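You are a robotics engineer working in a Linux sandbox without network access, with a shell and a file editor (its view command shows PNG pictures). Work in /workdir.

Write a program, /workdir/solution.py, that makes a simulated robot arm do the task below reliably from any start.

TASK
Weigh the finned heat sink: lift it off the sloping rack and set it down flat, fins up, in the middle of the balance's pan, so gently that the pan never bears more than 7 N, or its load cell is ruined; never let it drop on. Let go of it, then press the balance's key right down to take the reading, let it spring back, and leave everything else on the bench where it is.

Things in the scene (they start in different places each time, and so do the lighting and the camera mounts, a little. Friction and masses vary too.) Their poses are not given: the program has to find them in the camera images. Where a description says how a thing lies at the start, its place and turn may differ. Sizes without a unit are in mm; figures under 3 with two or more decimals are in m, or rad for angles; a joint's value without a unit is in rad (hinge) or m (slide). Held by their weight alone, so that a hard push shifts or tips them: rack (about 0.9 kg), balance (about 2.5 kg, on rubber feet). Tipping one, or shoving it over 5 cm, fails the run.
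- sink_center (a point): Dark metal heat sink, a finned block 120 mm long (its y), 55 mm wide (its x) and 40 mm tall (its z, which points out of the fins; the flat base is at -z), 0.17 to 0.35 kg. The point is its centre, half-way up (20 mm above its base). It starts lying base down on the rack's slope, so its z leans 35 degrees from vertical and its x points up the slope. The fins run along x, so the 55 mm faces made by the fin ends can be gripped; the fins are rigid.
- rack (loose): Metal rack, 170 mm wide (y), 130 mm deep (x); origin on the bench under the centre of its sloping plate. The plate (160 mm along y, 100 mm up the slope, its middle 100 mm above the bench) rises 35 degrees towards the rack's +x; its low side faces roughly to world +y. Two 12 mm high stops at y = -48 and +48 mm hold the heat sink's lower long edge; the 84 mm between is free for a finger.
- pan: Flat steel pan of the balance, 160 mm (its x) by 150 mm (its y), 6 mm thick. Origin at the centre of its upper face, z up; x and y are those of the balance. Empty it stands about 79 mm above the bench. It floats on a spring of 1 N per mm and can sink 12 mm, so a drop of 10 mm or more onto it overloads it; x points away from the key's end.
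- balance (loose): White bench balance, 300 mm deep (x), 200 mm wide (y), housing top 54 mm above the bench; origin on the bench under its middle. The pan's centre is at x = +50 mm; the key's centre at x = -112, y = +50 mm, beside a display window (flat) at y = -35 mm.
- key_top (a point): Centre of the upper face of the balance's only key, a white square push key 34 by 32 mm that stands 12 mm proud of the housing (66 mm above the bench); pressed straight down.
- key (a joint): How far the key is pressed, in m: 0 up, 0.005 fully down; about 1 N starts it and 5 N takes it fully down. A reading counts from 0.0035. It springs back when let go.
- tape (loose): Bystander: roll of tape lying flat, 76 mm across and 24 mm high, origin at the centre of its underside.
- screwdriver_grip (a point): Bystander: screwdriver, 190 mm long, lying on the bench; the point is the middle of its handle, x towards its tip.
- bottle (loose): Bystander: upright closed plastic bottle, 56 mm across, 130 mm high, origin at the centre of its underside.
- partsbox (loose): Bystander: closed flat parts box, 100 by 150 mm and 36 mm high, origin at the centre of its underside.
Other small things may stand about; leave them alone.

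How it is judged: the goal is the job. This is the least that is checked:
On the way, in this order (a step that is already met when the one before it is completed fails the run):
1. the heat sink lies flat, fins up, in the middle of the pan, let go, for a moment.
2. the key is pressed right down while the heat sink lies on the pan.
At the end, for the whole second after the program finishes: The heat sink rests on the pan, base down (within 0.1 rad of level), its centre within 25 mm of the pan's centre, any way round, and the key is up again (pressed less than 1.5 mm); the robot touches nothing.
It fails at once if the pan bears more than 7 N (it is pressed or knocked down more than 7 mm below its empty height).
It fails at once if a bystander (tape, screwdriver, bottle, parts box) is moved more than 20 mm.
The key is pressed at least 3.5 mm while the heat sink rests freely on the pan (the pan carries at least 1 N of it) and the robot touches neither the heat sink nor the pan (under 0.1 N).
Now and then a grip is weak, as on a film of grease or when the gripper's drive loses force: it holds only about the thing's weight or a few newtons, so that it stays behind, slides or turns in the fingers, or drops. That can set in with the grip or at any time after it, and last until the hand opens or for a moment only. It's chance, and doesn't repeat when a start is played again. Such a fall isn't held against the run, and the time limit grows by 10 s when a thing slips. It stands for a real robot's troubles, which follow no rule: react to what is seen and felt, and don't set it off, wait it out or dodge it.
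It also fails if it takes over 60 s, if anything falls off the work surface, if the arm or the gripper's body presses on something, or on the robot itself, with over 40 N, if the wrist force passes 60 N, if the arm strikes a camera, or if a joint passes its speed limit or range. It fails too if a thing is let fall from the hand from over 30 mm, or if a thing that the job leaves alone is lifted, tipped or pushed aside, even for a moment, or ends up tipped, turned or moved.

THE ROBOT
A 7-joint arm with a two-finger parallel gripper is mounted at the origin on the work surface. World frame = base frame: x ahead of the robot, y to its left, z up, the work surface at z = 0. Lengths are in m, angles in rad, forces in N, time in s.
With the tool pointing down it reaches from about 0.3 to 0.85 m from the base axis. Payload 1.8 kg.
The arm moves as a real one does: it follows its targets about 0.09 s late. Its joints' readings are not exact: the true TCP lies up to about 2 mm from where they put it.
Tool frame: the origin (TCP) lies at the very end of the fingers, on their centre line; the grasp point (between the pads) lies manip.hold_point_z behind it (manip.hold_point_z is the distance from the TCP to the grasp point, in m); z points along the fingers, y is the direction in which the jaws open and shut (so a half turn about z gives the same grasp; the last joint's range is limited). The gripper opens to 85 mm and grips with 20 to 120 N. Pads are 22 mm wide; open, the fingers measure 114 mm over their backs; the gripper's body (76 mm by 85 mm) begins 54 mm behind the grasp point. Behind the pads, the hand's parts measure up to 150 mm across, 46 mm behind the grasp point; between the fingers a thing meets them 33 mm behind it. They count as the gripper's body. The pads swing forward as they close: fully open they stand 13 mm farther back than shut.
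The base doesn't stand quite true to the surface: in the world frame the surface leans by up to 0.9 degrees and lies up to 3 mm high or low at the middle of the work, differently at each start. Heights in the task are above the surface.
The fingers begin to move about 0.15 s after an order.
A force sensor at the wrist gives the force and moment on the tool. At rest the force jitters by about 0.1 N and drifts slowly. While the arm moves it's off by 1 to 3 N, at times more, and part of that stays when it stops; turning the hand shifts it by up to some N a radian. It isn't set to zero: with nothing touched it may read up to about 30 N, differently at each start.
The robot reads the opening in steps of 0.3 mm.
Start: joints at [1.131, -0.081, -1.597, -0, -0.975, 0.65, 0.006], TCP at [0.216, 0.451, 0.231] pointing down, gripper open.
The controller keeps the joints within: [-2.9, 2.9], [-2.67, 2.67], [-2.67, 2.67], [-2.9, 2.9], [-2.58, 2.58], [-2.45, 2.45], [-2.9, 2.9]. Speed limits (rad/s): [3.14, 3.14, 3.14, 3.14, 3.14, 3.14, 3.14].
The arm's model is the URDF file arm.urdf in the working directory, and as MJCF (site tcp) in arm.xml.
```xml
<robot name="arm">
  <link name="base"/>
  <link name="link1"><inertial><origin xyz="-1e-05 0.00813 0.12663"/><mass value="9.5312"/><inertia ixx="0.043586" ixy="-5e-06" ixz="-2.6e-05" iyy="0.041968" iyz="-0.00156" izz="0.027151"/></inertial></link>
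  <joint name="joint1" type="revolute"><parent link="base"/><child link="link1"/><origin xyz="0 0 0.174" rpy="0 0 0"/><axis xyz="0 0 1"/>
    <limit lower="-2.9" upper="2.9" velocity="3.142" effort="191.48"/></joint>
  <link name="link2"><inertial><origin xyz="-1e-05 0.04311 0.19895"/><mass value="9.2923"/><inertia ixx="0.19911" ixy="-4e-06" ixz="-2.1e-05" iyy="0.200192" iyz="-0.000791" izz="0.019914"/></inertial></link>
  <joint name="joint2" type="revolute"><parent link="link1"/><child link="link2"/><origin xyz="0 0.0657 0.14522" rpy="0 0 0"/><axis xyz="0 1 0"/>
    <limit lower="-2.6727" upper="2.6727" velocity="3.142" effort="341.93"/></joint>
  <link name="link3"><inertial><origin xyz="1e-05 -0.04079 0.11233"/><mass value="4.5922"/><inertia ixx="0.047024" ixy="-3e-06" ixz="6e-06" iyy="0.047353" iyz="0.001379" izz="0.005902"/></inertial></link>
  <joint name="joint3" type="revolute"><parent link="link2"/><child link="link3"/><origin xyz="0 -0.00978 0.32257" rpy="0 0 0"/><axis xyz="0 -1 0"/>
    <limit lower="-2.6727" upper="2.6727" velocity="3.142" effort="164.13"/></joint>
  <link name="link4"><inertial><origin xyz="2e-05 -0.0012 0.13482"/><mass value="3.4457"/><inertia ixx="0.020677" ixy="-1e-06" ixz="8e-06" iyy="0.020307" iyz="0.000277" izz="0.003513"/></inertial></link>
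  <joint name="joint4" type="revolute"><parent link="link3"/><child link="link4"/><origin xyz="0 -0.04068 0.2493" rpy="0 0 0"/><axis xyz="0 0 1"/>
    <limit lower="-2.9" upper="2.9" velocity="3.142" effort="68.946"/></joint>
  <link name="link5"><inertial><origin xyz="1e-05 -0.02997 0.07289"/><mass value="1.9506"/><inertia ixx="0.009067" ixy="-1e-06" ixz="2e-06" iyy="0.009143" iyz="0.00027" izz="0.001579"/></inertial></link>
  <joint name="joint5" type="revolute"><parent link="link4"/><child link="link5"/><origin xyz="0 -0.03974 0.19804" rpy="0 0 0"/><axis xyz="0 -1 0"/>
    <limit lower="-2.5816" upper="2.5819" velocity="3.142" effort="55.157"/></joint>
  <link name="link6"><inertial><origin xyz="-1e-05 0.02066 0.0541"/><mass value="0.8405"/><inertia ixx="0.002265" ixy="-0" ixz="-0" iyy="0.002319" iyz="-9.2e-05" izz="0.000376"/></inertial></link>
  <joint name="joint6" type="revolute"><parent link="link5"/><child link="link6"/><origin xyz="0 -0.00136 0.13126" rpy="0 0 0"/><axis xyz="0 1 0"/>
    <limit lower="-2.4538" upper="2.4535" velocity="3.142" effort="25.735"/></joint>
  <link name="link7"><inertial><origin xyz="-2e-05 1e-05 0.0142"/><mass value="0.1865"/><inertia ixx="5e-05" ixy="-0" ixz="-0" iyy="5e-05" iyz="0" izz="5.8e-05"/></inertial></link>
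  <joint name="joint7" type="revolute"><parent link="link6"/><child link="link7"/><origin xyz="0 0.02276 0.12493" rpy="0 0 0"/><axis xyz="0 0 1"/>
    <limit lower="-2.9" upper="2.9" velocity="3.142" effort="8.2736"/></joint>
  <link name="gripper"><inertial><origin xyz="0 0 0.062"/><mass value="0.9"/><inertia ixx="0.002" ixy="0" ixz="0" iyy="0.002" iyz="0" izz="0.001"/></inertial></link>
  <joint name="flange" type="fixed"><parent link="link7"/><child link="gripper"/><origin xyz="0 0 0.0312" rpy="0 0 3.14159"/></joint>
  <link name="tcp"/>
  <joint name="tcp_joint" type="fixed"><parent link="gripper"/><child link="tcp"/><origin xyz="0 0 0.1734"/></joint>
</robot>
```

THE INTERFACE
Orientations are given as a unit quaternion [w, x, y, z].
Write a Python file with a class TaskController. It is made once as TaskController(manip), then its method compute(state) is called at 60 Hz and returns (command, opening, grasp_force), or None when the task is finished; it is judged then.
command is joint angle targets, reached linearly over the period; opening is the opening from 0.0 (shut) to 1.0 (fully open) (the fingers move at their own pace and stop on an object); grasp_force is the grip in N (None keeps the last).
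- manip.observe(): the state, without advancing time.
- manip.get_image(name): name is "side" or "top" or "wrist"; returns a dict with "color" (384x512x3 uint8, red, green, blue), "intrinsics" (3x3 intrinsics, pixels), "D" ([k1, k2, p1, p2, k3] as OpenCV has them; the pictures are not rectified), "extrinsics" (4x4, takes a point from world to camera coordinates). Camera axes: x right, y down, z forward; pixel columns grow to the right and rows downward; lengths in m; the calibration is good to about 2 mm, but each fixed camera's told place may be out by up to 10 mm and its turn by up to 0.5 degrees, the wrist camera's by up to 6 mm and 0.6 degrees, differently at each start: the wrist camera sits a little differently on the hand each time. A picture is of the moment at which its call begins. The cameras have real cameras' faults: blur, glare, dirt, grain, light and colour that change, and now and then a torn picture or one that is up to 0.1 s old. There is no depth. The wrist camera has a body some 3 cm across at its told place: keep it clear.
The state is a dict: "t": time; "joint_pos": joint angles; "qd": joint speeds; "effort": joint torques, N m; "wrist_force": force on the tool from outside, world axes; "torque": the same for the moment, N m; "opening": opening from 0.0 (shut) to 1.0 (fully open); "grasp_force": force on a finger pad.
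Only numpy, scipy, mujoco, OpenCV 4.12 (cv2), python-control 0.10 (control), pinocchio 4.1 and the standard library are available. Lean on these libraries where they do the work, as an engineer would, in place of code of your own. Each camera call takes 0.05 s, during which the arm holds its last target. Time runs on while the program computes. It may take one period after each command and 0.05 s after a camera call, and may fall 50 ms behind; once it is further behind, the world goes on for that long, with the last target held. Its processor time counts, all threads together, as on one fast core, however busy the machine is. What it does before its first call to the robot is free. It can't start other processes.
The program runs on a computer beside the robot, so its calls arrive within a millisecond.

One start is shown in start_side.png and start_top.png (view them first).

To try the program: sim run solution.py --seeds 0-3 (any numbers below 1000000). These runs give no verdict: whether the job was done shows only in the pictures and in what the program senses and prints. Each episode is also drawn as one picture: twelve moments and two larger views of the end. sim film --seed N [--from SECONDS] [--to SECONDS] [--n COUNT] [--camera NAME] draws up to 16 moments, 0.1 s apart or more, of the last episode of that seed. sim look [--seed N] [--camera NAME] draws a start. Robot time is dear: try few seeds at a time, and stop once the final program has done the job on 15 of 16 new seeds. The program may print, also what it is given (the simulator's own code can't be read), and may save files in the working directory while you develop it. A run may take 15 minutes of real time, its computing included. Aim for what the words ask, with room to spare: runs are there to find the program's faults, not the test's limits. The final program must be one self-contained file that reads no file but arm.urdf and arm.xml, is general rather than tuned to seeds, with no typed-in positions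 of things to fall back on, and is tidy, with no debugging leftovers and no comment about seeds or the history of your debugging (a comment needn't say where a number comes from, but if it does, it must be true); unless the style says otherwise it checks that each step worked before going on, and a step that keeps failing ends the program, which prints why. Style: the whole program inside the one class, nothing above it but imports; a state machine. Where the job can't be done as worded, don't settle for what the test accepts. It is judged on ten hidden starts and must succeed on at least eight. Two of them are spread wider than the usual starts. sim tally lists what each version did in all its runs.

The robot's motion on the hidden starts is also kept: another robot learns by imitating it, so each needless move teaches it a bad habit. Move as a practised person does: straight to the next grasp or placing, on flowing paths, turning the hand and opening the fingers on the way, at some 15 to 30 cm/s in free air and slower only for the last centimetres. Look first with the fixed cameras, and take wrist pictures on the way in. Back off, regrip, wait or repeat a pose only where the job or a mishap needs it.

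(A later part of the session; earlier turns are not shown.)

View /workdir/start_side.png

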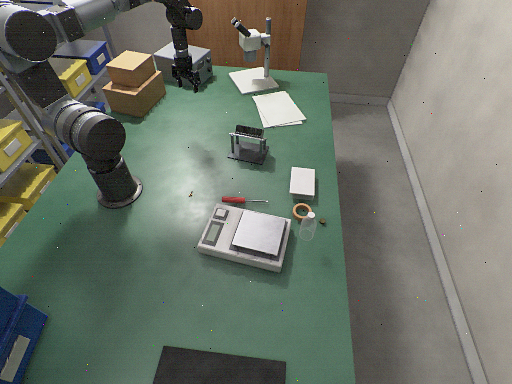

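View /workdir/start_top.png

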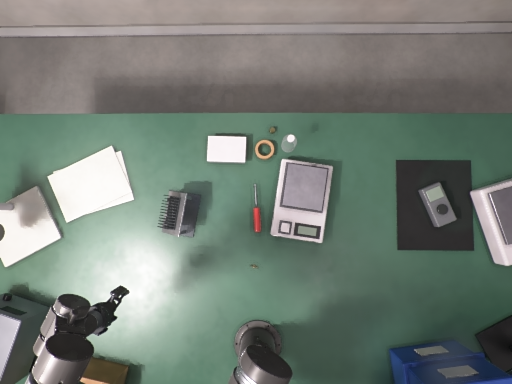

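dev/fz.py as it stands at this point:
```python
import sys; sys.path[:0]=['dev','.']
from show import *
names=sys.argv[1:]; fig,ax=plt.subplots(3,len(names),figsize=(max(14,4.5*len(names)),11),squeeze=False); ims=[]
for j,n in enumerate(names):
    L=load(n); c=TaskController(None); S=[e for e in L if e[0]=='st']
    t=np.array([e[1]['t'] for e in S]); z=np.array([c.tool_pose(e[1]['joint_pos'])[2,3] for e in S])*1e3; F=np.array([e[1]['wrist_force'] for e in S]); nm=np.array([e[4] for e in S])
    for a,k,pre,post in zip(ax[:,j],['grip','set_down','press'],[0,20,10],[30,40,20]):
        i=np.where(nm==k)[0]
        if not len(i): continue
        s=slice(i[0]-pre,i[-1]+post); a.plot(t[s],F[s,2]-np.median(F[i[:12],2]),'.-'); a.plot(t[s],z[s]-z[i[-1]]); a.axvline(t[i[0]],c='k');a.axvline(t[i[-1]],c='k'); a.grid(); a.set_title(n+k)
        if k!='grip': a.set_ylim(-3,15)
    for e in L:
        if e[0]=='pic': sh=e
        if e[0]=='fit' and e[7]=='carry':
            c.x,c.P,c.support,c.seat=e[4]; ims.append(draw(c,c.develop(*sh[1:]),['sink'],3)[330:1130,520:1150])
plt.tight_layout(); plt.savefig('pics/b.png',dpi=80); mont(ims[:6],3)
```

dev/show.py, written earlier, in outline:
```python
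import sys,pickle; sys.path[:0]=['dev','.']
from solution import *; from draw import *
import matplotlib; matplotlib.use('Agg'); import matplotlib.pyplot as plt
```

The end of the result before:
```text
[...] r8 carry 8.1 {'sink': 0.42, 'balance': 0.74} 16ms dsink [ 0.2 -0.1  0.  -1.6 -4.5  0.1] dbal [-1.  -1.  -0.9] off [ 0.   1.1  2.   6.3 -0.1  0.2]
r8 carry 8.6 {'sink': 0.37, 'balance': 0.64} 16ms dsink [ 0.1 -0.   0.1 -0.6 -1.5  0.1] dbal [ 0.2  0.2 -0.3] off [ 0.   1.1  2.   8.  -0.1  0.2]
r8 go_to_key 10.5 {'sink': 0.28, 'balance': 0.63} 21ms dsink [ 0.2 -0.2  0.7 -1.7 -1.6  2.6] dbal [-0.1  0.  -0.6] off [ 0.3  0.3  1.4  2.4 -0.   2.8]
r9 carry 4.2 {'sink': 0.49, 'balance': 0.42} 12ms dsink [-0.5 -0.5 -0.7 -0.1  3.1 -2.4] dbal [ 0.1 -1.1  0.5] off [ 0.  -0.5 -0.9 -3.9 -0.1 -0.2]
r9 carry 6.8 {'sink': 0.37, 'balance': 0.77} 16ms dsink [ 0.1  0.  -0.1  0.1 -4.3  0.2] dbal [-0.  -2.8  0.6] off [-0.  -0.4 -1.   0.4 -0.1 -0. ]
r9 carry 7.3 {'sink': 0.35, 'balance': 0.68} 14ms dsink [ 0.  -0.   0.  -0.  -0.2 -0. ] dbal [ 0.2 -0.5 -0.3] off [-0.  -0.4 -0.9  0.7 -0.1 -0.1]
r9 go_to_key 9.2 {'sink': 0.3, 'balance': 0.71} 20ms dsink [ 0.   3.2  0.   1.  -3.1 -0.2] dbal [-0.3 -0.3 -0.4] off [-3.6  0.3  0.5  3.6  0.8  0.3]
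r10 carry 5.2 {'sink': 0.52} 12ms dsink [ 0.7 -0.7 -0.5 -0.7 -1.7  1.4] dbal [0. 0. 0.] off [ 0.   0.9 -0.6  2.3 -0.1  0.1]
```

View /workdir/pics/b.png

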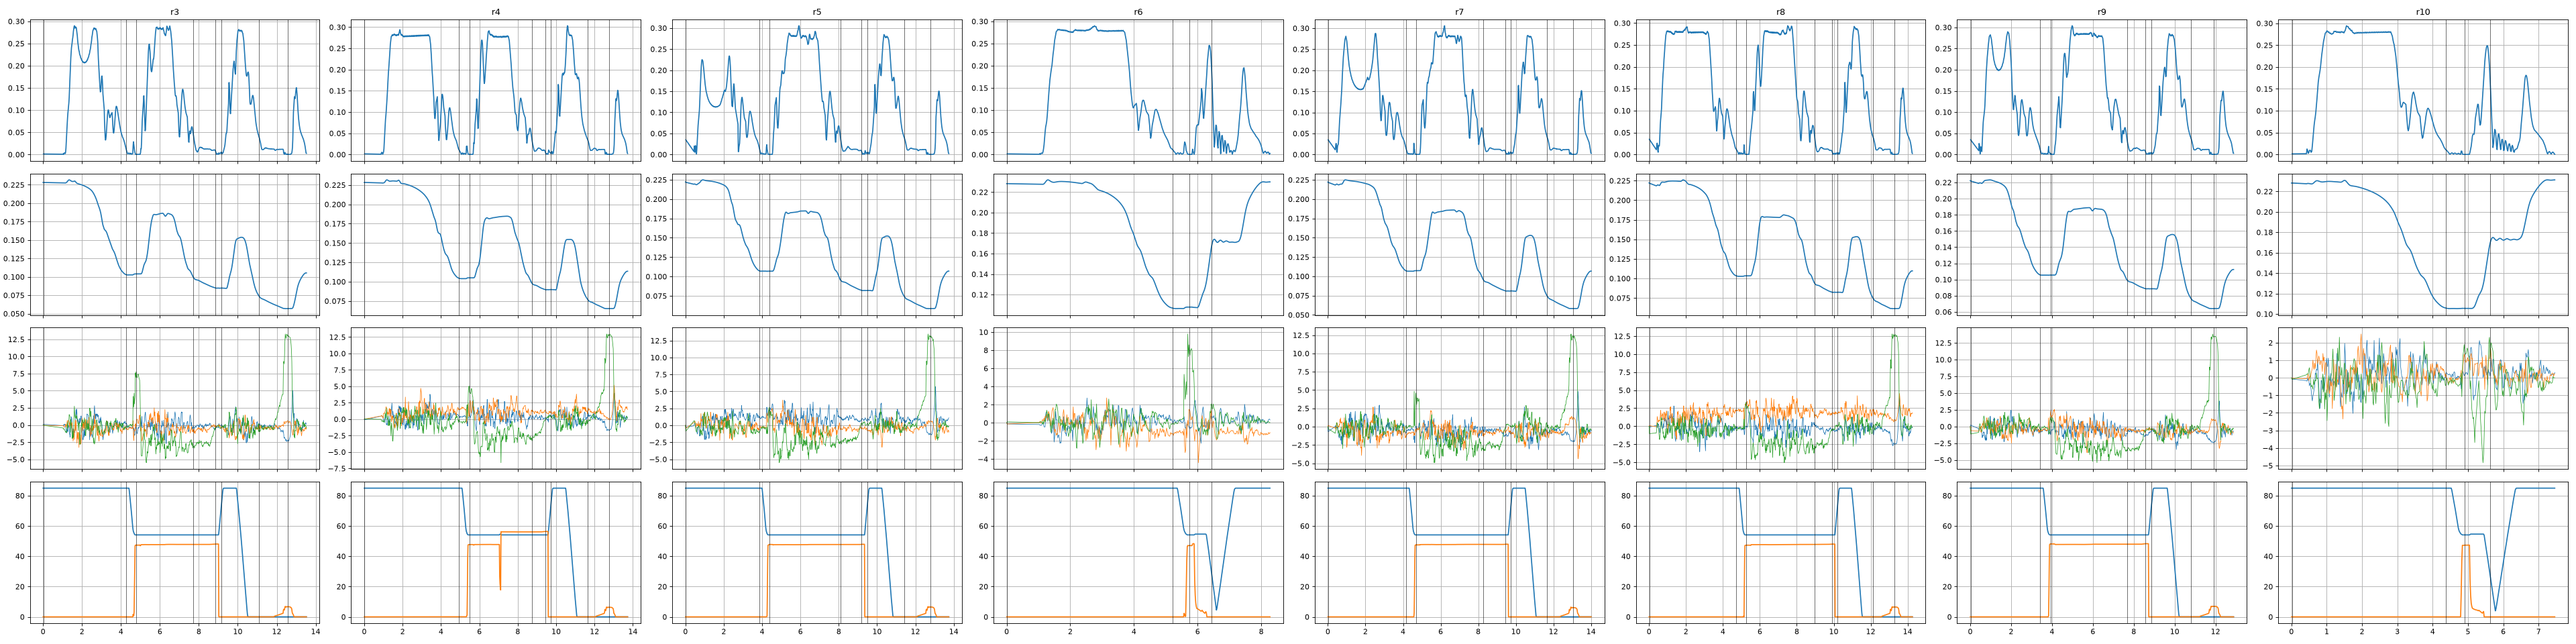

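```bash
cd /workdir; python dev/fz.py r4 r5 r3 r8; cp pics/a.png pics/c.png; cat > dev/sl.py <<'E'
import sys; sys.path[:0]=['dev','.']
from show import *
ims=[]
for n in sys.argv[1:]:
    L=load(n); c=TaskController(None); S=[e for e in L if e[0]=='st']
    pics=[e for e in L if e[0]=='pic']; ims+=[p[2]['color'] for p in pics[-4:]]
    w=[i for i,e in enumerate(S) if e[4]=='carry' and e[1]['grasp_force']<40]
    for e in S[w[0]-3:w[0]+24]: print(n,'%.2f gf %.1f gap %.1f z %.1f'%(e[1]['t'],e[1]['grasp_force'],e[1]['opening']*85,c.tool_pose(e[1]['joint_pos'])[2,3]*1e3),e[1]['wrist_force'])
mont(ims,4)
E
python dev/sl.py r6 r10 r4
```

View /workdir/pics/a.png

View /workdir/pics/b.png

View /workdir/pics/c.png

```text
r6 5.86 gf 48.2 gap 54.1 z 107.6 [-1.5  6.3  6.3]
r6 5.88 gf 48.4 gap 54.1 z 107.6 [-0.8  5.9  6.5]
r6 5.89 gf 48.1 gap 54.1 z 107.6 [-0.4  4.8  5. ]
r6 5.91 gf 24.1 gap 54.3 z 107.5 [0.  4.1 2.6]
r6 5.92 gf 14.2 gap 54.6 z 107.5 [0.2 4.8 2.4]
r6 5.94 gf 9.2 gap 54.6 z 107.4 [-0.5  5.4  1.8]
r6 5.96 gf 6.8 gap 54.6 z 107.3 [-1.   5.2  1.4]
r6 5.97 gf 5.5 gap 54.6 z 107.3 [-1.3  5.4  0.5]
r6 5.99 gf 5.3 gap 54.6 z 107.3 [-1.8  4.8  0.2]
r6 6.01 gf 5.1 gap 54.6 z 107.7 [-2.7  3.2  0.2]
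r6 6.03 gf 4.9 gap 54.6 z 108.3 [-3.2  1.7 -0.2]
r6 6.04 gf 4.8 gap 54.6 z 109.3 [-2.9  2.9 -0.2]
r6 6.11 gf 3.7 gap 54.6 z 115.7 [-4.6  5.8  0.4]
r6 6.12 gf 3.9 gap 54.6 z 117.4 [-2.8  6.   1.1]
r6 6.14 gf 4.4 gap 54.6 z 119.0 [-1.4  6.9  0.9]
r6 6.16 gf 3.8 gap 54.6 z 120.4 [-0.8  6.6 -0.3]
r6 6.17 gf 3.3 gap 54.6 z 121.7 [-0.5  5.7 -0.6]
r6 6.19 gf 3.0 gap 54.6 z 122.9 [-1.3  5.9 -0.5]
r6 6.21 gf 2.7 gap 54.6 z 124.2 [-2.   5.6  0. ]
r6 6.22 gf 2.4 gap 54.6 z 125.8 [-2.7  5.7 -0.3]
r6 6.24 gf 2.9 gap 54.6 z 127.7 [-2.5  6.3 -0.1]
r6 6.26 gf 3.4 gap 54.6 z 129.9 [-2.9  6.6 -0.7]
r6 6.28 gf 2.6 gap 54.1 z 132.5 [-2.7  6.2 -0.1]
r6 6.29 gf 0.0 gap 51.7 z 135.4 [-2.1  5.8 -0.3]
r6 6.31 gf 0.0 gap 49.3 z 138.8 [-2.7  4.7 -0. ]
r6 6.33 gf 0.0 gap 46.7 z 142.3 [-2.7  6.1 -0.7]
r6 6.34 gf 0.0 gap 44.3 z 146.1 [-3.1  6.4  0.2]
r10 5.01 gf 47.3 gap 54.1 z 105.5 [2.  8.9 5.9]
r10 5.03 gf 47.3 gap 54.1 z 105.5 [2.3 9.  5.9]
r10 5.04 gf 47.3 gap 54.1 z 105.5 [2.7 9.  5.8]
r10 5.06 gf 24.6 gap 54.3 z 105.5 [3.  8.4 4. ]
r10 5.08 gf 14.2 gap 54.6 z 105.4 [3.3 9.2 4.5]
r10 5.09 gf 9.0 gap 54.6 z 105.4 [3.4 9.4 3.6]
r10 5.11 gf 6.9 gap 54.6 z 105.4 [3.1 9.  2.9]
r10 5.12 gf 5.7 gap 54.6 z 105.6 [2.2 9.1 2.6]
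r10 5.14 gf 5.5 gap 54.6 z 105.8 [0.8 8.1 2.3]
r10 5.16 gf 5.2 gap 54.6 z 106.3 [0.4 8.1 2.4]
r10 5.17 gf 5.0 gap 54.6 z 107.0 [0.6 8.3 1.8]
r10 5.19 gf 4.9 gap 54.6 z 107.9 [0.6 8.8 1. ]
r10 5.21 gf 4.7 gap 54.6 z 109.2 [0.6 8.8 1.8]
r10 5.28 gf 4.3 gap 54.6 z 115.6 [2.2 8.8 3.7]
r10 5.29 gf 4.0 gap 54.6 z 117.0 [2.5 8.1 4.1]
r10 5.31 gf 4.3 gap 54.6 z 118.2 [3.4 8.2 4.5]
r10 5.33 gf 4.1 gap 54.6 z 119.3 [3.8 8.7 3.8]
r10 5.34 gf 3.7 gap 54.6 z 120.2 [3.5 8.8 3. ]
r10 5.36 gf 3.4 gap 54.6 z 121.2 [3.5 8.8 2.2]
r10 5.38 gf 3.1 gap 54.6 z 122.4 [3.3 8.9 1.7]
r10 5.39 gf 2.8 gap 54.6 z 123.9 [3.  8.6 0.9]
r10 5.41 gf 2.4 gap 54.6 z 125.7 [2.6 9.2 0.3]
r10 5.42 gf 3.0 gap 54.6 z 127.9 [ 1.7  8.3 -0.2]
r10 5.44 gf 3.5 gap 54.6 z 130.5 [1.7 8.2 0.3]
r10 5.46 gf 0.0 gap 53.8 z 133.4 [2.3 8.5 1.4]
r10 5.47 gf 0.0 gap 51.2 z 136.8 [2.2 7.3 2.7]
r10 5.49 gf 0.0 gap 48.8 z 140.4 [1.9 8.7 2.6]
r4 7.01 gf 47.7 gap 54.1 z 183.8 [-3.5  0.8 -3.8]
r4 7.03 gf 47.7 gap 54.1 z 183.8 [-4.6  1.  -3.5]
r4 7.04 gf 47.7 gap 54.1 z 183.9 [-4.9  0.4 -4.1]
r4 7.06 gf 26.6 gap 54.3 z 183.9 [-5.5 -0.5 -3.2]
r4 7.08 gf 22.0 gap 54.6 z 184.0 [-6.3 -0.1 -4. ]
r4 7.09 gf 19.3 gap 54.6 z 184.1 [-5.6  0.  -4.6]
r4 7.11 gf 17.7 gap 54.6 z 184.2 [-5.8  0.8 -5.1]
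r4 7.12 gf 56.2 gap 54.1 z 184.2 [-4.5 -1.  -8.3]
r4 7.14 gf 56.1 gap 54.1 z 184.2 [-4.6 -0.1 -4.9]
r4 7.16 gf 56.1 gap 54.1 z 184.2 [-5.7 -0.7 -5. ]
r4 7.17 gf 56.1 gap 54.1 z 184.3 [-5.8 -0.2 -4.1]
r4 7.19 gf 56.1 gap 54.1 z 184.3 [-5.  -0.7 -4.9]
r4 7.21 gf 56.1 gap 54.1 z 184.3 [-5.3 -0.5 -4.3]
r4 7.22 gf 56.1 gap 54.1 z 184.3 [-6.  -0.3 -4.7]
r4 7.24 gf 56.1 gap 54.1 z 184.4 [-6.   0.1 -4.5]
r4 7.26 gf 56.1 gap 54.1 z 184.4 [-5.8  0.9 -4. ]
r4 7.28 gf 56.1 gap 54.1 z 184.5 [-5.   0.6 -3.3]
r4 7.29 gf 56.1 gap 54.1 z 184.5 [-3.8  0.3 -3.2]
r4 7.31 gf 56.1 gap 54.1 z 184.5 [-2.9  0.6 -3.1]
r4 7.33 gf 56.1 gap 54.1 z 184.5 [-3.4  0.6 -3. ]
r4 7.34 gf 56.1 gap 54.1 z 184.6 [-4.2  0.5 -3.8]
r4 7.36 gf 56.1 gap 54.1 z 184.6 [-4.4 -0.3 -3.9]
r4 7.38 gf 56.1 gap 54.1 z 184.6 [-6.3 -1.  -5.1]
r4 7.39 gf 56.1 gap 54.1 z 184.6 [-5.3 -0.4 -4. ]
r4 7.41 gf 56.1 gap 54.1 z 184.6 [-4.7  0.4 -5.1]
r4 7.42 gf 56.1 gap 54.1 z 184.6 [-5.   1.4 -4.1]
r4 7.44 gf 56.1 gap 54.1 z 184.6 [-6.6  1.  -4.7]
```

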